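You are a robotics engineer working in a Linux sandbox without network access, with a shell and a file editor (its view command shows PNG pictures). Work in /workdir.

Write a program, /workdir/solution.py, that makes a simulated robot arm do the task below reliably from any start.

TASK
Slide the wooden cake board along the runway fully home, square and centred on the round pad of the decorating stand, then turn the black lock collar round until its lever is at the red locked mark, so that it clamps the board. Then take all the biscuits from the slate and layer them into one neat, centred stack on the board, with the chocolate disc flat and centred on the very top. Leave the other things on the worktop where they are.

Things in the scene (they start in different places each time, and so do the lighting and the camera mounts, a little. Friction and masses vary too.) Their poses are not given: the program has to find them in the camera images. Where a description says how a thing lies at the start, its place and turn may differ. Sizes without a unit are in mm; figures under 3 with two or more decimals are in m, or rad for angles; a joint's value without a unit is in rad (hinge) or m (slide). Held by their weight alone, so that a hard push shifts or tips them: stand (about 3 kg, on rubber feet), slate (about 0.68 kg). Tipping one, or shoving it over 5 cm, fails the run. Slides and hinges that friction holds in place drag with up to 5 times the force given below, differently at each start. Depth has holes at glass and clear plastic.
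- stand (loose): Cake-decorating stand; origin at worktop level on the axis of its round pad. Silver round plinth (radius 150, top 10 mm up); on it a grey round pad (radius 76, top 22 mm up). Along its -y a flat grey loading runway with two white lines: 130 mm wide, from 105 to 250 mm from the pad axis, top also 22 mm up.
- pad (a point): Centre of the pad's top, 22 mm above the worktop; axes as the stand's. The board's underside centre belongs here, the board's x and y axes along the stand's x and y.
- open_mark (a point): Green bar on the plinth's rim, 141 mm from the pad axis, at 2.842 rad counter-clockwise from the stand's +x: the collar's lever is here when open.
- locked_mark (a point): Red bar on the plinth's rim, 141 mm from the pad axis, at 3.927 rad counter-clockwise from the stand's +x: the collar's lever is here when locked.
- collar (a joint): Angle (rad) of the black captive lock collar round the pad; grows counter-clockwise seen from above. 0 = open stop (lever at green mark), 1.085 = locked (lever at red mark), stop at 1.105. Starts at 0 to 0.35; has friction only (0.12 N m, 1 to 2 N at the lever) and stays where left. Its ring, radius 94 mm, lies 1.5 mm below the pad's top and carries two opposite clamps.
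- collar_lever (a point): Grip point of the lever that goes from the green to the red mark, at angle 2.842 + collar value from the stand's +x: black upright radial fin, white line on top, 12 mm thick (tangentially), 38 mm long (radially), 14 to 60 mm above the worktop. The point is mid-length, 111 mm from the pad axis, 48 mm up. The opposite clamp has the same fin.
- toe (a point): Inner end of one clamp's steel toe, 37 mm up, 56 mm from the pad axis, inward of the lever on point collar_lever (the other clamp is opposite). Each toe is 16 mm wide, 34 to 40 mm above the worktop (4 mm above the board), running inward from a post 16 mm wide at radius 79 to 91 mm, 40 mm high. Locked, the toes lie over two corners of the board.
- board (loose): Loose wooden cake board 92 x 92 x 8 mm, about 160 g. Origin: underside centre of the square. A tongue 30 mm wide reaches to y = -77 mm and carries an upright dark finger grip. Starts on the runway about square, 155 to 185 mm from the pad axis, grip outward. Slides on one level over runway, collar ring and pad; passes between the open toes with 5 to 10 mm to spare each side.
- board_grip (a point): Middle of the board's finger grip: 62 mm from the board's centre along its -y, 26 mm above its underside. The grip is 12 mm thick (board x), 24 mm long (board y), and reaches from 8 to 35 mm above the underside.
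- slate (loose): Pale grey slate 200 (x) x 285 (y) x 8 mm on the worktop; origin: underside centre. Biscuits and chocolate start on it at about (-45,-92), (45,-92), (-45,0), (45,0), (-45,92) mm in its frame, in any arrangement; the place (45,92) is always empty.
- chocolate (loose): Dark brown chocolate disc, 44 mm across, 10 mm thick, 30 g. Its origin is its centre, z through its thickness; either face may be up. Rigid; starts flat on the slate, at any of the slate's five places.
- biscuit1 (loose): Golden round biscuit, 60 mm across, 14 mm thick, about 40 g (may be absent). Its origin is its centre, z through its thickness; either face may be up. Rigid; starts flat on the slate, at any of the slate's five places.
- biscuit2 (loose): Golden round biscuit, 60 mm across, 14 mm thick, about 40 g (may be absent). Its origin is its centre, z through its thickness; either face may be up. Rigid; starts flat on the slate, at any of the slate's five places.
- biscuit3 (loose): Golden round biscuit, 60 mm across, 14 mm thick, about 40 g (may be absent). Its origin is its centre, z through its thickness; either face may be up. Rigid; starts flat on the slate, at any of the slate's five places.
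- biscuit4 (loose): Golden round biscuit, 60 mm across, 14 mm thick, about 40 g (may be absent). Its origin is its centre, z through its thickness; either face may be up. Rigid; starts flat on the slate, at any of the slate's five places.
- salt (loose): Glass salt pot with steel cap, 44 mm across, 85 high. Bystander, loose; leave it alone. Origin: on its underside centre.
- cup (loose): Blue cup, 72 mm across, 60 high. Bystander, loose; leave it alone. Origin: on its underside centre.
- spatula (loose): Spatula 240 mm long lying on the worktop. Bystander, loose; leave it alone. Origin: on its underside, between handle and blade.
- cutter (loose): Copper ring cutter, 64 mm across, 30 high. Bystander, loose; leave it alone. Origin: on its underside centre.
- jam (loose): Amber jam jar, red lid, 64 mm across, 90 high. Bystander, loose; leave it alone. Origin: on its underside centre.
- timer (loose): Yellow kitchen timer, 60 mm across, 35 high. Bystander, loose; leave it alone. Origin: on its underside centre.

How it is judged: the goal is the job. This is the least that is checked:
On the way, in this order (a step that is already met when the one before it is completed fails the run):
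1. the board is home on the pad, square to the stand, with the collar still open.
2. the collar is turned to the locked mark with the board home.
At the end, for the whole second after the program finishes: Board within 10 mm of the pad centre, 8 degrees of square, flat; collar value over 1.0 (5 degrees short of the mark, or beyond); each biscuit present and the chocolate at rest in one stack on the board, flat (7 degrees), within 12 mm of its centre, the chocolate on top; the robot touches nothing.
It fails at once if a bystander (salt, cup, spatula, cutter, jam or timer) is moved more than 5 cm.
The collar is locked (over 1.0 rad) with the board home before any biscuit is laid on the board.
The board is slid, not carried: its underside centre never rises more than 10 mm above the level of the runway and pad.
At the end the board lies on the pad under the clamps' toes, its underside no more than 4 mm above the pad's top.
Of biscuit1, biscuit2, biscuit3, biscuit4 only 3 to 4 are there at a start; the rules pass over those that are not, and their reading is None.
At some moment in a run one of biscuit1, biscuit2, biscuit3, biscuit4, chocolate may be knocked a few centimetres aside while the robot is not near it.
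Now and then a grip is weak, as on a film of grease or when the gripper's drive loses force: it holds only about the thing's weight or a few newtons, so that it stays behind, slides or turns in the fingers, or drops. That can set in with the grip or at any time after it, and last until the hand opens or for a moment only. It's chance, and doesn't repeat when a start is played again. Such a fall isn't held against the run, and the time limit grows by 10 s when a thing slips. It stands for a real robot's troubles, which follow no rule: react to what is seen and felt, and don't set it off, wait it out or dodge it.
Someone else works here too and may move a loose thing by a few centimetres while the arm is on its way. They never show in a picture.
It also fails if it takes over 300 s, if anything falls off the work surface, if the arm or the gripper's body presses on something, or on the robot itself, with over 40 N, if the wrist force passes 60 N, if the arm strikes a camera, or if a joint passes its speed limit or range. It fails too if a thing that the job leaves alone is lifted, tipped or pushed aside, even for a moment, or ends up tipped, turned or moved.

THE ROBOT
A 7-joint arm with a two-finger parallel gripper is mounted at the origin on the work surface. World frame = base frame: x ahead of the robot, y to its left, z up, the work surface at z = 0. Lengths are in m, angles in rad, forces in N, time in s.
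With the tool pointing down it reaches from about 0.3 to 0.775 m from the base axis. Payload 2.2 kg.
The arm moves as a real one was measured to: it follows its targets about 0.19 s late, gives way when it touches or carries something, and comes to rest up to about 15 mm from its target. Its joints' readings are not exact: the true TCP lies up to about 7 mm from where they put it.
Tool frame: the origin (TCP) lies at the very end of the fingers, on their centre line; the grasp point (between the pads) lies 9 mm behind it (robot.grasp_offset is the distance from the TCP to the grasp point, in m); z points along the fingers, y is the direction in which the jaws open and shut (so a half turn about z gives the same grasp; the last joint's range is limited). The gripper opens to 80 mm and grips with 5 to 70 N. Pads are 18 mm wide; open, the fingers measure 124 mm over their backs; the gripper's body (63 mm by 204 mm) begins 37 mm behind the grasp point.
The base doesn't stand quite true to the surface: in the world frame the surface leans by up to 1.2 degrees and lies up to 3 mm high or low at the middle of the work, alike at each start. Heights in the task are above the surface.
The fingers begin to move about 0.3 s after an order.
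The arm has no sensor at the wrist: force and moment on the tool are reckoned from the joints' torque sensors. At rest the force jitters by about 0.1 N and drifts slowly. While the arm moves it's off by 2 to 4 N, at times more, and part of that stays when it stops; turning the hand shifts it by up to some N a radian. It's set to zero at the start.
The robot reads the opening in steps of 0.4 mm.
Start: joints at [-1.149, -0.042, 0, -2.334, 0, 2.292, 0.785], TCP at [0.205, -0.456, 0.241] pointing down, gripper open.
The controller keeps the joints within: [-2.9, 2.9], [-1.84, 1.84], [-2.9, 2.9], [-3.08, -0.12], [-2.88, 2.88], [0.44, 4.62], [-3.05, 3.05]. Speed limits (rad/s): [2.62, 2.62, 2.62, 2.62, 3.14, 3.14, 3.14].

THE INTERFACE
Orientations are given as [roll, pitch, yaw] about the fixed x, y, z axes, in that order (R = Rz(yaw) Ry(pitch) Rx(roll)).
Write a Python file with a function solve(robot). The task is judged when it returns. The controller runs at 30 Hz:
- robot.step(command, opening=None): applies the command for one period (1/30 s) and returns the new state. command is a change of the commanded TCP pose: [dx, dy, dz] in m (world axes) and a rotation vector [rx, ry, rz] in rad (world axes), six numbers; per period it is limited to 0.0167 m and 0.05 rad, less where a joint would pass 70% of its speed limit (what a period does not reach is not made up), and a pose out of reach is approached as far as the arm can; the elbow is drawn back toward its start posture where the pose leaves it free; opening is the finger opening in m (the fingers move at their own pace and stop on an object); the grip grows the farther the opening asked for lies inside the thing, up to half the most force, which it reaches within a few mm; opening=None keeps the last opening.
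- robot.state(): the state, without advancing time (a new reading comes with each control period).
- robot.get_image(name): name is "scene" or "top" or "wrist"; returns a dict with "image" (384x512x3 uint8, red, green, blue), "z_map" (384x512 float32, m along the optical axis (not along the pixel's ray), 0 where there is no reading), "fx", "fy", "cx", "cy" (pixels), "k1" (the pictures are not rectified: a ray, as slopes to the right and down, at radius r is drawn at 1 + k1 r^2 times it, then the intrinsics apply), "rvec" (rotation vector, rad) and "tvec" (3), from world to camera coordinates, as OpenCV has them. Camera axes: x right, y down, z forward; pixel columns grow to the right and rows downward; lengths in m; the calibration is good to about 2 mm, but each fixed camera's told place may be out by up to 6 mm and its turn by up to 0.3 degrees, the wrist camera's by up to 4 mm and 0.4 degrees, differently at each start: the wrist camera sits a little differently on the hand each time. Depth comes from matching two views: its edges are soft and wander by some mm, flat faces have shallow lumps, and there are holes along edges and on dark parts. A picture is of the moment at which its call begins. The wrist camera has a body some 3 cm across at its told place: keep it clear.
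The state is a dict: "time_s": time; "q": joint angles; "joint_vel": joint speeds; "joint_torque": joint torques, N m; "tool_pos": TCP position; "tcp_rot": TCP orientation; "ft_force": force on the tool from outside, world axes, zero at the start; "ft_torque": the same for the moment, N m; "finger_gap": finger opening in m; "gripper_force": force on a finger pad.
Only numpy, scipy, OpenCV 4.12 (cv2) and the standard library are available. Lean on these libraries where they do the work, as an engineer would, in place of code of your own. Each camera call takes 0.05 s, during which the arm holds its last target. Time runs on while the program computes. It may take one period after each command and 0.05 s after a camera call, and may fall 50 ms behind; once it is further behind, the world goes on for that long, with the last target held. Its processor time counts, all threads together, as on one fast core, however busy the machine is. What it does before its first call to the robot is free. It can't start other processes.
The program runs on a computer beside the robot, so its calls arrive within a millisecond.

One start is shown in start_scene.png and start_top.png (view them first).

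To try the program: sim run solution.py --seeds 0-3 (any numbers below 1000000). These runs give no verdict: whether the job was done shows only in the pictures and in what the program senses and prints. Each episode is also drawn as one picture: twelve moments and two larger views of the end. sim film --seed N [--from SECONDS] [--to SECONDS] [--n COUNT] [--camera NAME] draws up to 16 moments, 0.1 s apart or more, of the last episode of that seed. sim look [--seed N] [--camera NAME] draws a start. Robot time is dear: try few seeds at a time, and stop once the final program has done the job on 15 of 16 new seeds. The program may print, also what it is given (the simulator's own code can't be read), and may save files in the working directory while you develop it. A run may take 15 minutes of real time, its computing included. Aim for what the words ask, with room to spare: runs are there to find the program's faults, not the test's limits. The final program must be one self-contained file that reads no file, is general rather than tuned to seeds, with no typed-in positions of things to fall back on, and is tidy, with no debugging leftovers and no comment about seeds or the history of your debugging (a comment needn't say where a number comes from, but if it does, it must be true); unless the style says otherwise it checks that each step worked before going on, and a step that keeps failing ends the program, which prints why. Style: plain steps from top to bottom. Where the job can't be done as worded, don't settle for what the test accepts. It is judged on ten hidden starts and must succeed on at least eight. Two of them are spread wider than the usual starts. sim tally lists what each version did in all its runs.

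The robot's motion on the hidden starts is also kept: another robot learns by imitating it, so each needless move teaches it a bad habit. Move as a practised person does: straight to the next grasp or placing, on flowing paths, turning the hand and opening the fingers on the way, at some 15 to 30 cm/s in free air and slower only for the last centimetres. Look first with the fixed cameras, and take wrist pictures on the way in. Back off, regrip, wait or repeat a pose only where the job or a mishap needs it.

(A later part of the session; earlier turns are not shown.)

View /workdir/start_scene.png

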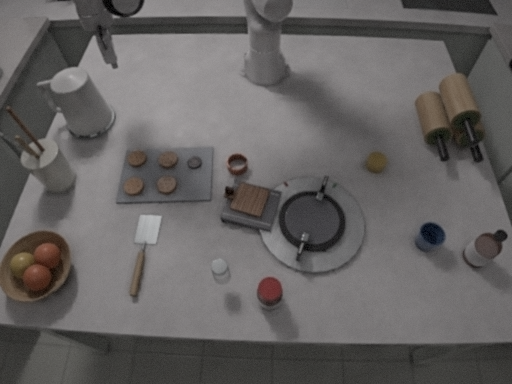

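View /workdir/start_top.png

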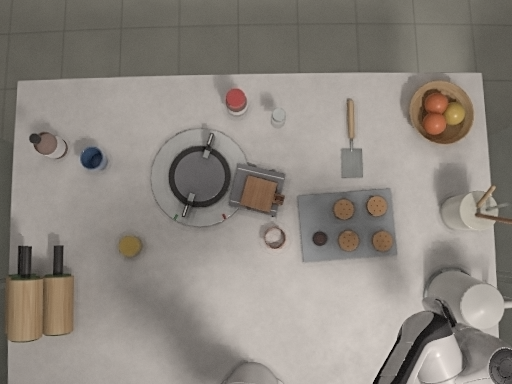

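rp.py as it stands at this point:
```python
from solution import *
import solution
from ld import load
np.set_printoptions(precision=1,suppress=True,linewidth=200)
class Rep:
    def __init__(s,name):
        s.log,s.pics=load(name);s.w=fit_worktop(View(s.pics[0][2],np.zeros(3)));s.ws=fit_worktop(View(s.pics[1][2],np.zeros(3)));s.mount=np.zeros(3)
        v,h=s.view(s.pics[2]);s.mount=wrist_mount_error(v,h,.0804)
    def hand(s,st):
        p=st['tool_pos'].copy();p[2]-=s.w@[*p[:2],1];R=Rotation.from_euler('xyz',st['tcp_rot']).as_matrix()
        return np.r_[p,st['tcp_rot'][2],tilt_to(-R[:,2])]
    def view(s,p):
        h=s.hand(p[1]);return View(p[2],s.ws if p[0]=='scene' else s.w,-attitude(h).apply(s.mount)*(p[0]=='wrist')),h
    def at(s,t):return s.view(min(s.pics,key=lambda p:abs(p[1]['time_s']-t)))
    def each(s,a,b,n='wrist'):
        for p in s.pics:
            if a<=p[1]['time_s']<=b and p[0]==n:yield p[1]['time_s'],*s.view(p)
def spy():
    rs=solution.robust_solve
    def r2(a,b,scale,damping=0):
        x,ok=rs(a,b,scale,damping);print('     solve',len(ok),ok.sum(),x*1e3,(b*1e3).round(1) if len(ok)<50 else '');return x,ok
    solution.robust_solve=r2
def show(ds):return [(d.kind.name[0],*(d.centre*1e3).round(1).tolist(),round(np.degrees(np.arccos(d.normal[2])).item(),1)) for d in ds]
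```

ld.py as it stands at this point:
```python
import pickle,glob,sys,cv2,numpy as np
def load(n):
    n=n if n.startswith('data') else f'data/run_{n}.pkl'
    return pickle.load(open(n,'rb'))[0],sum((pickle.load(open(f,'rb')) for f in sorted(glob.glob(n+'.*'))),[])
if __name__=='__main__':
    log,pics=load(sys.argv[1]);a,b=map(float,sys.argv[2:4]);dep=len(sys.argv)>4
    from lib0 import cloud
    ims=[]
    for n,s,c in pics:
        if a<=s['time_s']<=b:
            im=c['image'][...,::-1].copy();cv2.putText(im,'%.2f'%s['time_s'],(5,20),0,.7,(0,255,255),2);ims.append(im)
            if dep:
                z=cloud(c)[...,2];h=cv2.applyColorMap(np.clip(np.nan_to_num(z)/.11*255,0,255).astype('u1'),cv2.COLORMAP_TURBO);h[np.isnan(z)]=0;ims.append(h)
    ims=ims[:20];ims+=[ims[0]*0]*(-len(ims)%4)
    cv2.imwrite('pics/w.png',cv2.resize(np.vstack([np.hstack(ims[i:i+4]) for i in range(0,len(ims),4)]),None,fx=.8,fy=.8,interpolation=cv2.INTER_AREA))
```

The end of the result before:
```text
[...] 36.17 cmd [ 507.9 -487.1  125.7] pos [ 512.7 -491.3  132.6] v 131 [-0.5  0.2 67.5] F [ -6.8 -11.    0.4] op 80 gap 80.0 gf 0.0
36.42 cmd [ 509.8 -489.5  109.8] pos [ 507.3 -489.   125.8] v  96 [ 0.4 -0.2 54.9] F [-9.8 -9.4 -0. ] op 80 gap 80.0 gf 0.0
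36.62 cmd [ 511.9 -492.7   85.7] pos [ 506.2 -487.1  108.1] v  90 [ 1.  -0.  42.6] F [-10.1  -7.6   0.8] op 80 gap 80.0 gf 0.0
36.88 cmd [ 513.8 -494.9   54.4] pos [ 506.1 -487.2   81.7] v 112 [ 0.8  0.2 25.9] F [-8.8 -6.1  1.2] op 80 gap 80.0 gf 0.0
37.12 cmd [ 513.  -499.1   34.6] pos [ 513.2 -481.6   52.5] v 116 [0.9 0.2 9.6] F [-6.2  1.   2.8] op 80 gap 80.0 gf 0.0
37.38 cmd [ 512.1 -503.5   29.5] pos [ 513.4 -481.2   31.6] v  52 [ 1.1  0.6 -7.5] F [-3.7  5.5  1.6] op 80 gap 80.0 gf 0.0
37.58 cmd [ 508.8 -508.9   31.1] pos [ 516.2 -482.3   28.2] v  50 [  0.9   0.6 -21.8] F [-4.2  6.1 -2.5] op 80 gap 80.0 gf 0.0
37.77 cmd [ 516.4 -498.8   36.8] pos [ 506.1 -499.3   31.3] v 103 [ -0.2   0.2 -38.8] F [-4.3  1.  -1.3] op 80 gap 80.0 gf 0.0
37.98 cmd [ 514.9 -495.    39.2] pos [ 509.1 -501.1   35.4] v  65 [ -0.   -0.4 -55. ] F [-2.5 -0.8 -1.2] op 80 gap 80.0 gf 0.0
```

```bash
cd /workdir; cat > t7.py <<'E'
from rp import *
r=Rep('906460538');v,h=r.at(0);s=find_stand(v);b=np.r_[s[:2],.022,s[3]]
pts=np.vstack([r.view(p)[0].points[::2,::2].reshape(-1,3) for p in r.pics[:2]]);cl=pts[(pts[:,2]>.1)&(pts[:,2]<.225)]
for a,c in((14,16.3),(31.5,34)):
  for t,v,h in r.each(a,c):
    ds=discs_close_up(v,b,h,.12)
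    if not ds:continue
    d=ds[0];P=v.faces[0].reshape(-1,3);P=P[distance_from_hand(P,h,.08)>.008];tip=d.centre-UP*.0115
    P=P[(P[:,2]>tip[2]+.003)&(norm(P-d.centre,axis=1)>.036)]
    g=np.r_[tip,h[3],0,0];D=distance_from_hand(P,g,.08);k=D.argsort()[:3]
    print('%.1f'%t,h[:4]*1e3,D[k]*1e3,((P[k]-h[:3])@attitude(h).as_matrix()*1e3).round().tolist(),(P[k,2]*1e3),'clutter',[round(clearance(cl,np.r_[tip,y,0,0],.08)*1e3) for y in np.arange(-.4,2,.2)])
im=np.zeros((600,600,3),'u1')
for p in cl:
    u,w=int((p[0]-.2)*1e3),int((p[1]+.85)*1e3);cv2.circle(im,(u,w),1,(255-int(p[2]*1100),0,int(p[2]*1100)),-1)
cv2.circle(im,(int((tip[0]-.2)*1e3),int((tip[1]+.85)*1e3)),30,(0,255,0),1);cv2.circle(im,(int((tip[0]-.2)*1e3),int((tip[1]+.85)*1e3)),107,(0,255,0),1)
cv2.imwrite('pics/o.png',im)
E
python3 t7.py; python3 ld.py 906460538 31.5 39 d
```

View /workdir/pics/o.png

View /workdir/pics/w.png

```text
14.8 [ 594.  -250.2  107.7  652.5] [-31.5 -27.4 -27.4] [[-22.0, 83.0, 2.0], [-18.0, 70.0, 12.0], [-18.0, 70.0, 12.0]] [107.  96.  96.] clutter [12, 12, 12, 12, 12, 12, 12, 12, 12, 12, 12, 12]
15.1 [ 598.  -297.8   54.8  454.7] [-6.1  0.6  0.8] [[-0.0, 59.0, 9.0], [-7.0, 63.0, 14.0], [-7.0, 59.0, 18.0]] [45.1 40.  35.6] clutter [12, 12, 12, 12, 12, 12, 12, 12, 12, 12, 12, 12]
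15.4 [ 606.2 -299.2   41.5  344.8] [-3.9 -3.9 -0.9] [[-9.0, 51.0, 20.0], [-9.0, 51.0, 20.0], [-12.0, 46.0, 25.0]] [21.  21.  16.7] clutter [12, 12, 12, 12, 12, 12, 12, 12, 12, 12, 12, 12]
31.7 [ 532.  -370.2  117.5  710.6] [-3.  -0.5  1.8] [[29.0, -8.0, 108.0], [39.0, -11.0, 108.0], [21.0, -8.0, 108.0]] [9.3 9.6 9.6] clutter [12, 12, 12, 12, 12, 12, 12, 12, 12, 12, 12, 12]
32.0 [ 518.8 -439.4   91.9  726.1] [-14.3 -13.9  -9.8] [[-21.0, 71.0, 16.0], [-27.0, -54.0, 12.0], [-33.0, -58.0, 20.0]] [76.9 79.8 71.9] clutter [-17, -21, -21, -17, -9, 5, 12, 12, 12, 12, 12, 12]
32.3 [ 511.5 -480.5   48.1  798.3] [-6.1 -6.1 -5.9] [[-10.0, 56.0, 23.0], [-10.0, 56.0, 23.0], [-10.0, 64.0, 6.0]] [25.4 25.4 42. ] clutter [-17, -20, -20, -17, -9, 5, 12, 12, 12, 12, 12, 12]
32.6 [ 516.2 -488.9   51.8 1006.7] [-5.4 -4.5 -3.5] [[-3.0, 54.0, 13.0], [-2.0, -47.0, 10.0], [-4.0, 56.0, 15.0]] [39.4 41.4 37.4] clutter [-17, -21, -20, -17, -9, 5, 12, 12, 12, 12, 12, 12]
32.8 [ 515.3 -489.6   51.5 1263.8] [-5.4 -4.9 -3.2] [[-2.0, 43.0, 10.0], [-7.0, -48.0, 9.0], [-1.0, -46.0, 9.0]] [41.6 42.  42.8] clutter [-17, -20, -20, -17, -9, 5, 12, 12, 12, 12, 12, 12]
33.1 [ 514.4 -490.1   51.6 1520.2] [-7.8 -7.2 -6.9] [[-3.0, 52.0, 14.0], [-4.0, 51.0, 15.0], [-4.0, -56.0, 15.0]] [38.1 37.1 36.8] clutter [-17, -20, -20, -17, -9, 5, 12, 12, 12, 12, 12, 12]
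33.4 [ 514.2 -489.1   51.4 1776.4] [-7.2 -6.8 -6.8] [[-6.0, 73.0, -14.0], [-4.0, -56.0, 15.0], [-4.0, -56.0, 15.0]] [65.1 36.7 36.7] clutter [-16, -20, -20, -17, -9, 4, 12, 12, 12, 12, 12, 12]
33.7 [ 512.8 -489.3   51.  1898.2] [-4.6 -3.9 -1. ] [[-4.0, 43.0, 13.0], [-5.0, 43.0, 9.0], [-11.0, 44.0, 14.0]] [38.1 42.7 37.4] clutter [-16, -21, -20, -17, -9, 4, 12, 12, 12, 12, 12, 12]
34.0 [ 511.6 -489.9   50.2 1738. ] [-8.  -7.8 -5.9] [[-4.0, -49.0, 12.0], [-3.0, 54.0, 13.0], [-4.0, -46.0, 9.0]] [37.9 37.7 41.3] clutter [-17, -20, -20, -17, -9, 5, 12, 12, 12, 12, 12, 12]
```

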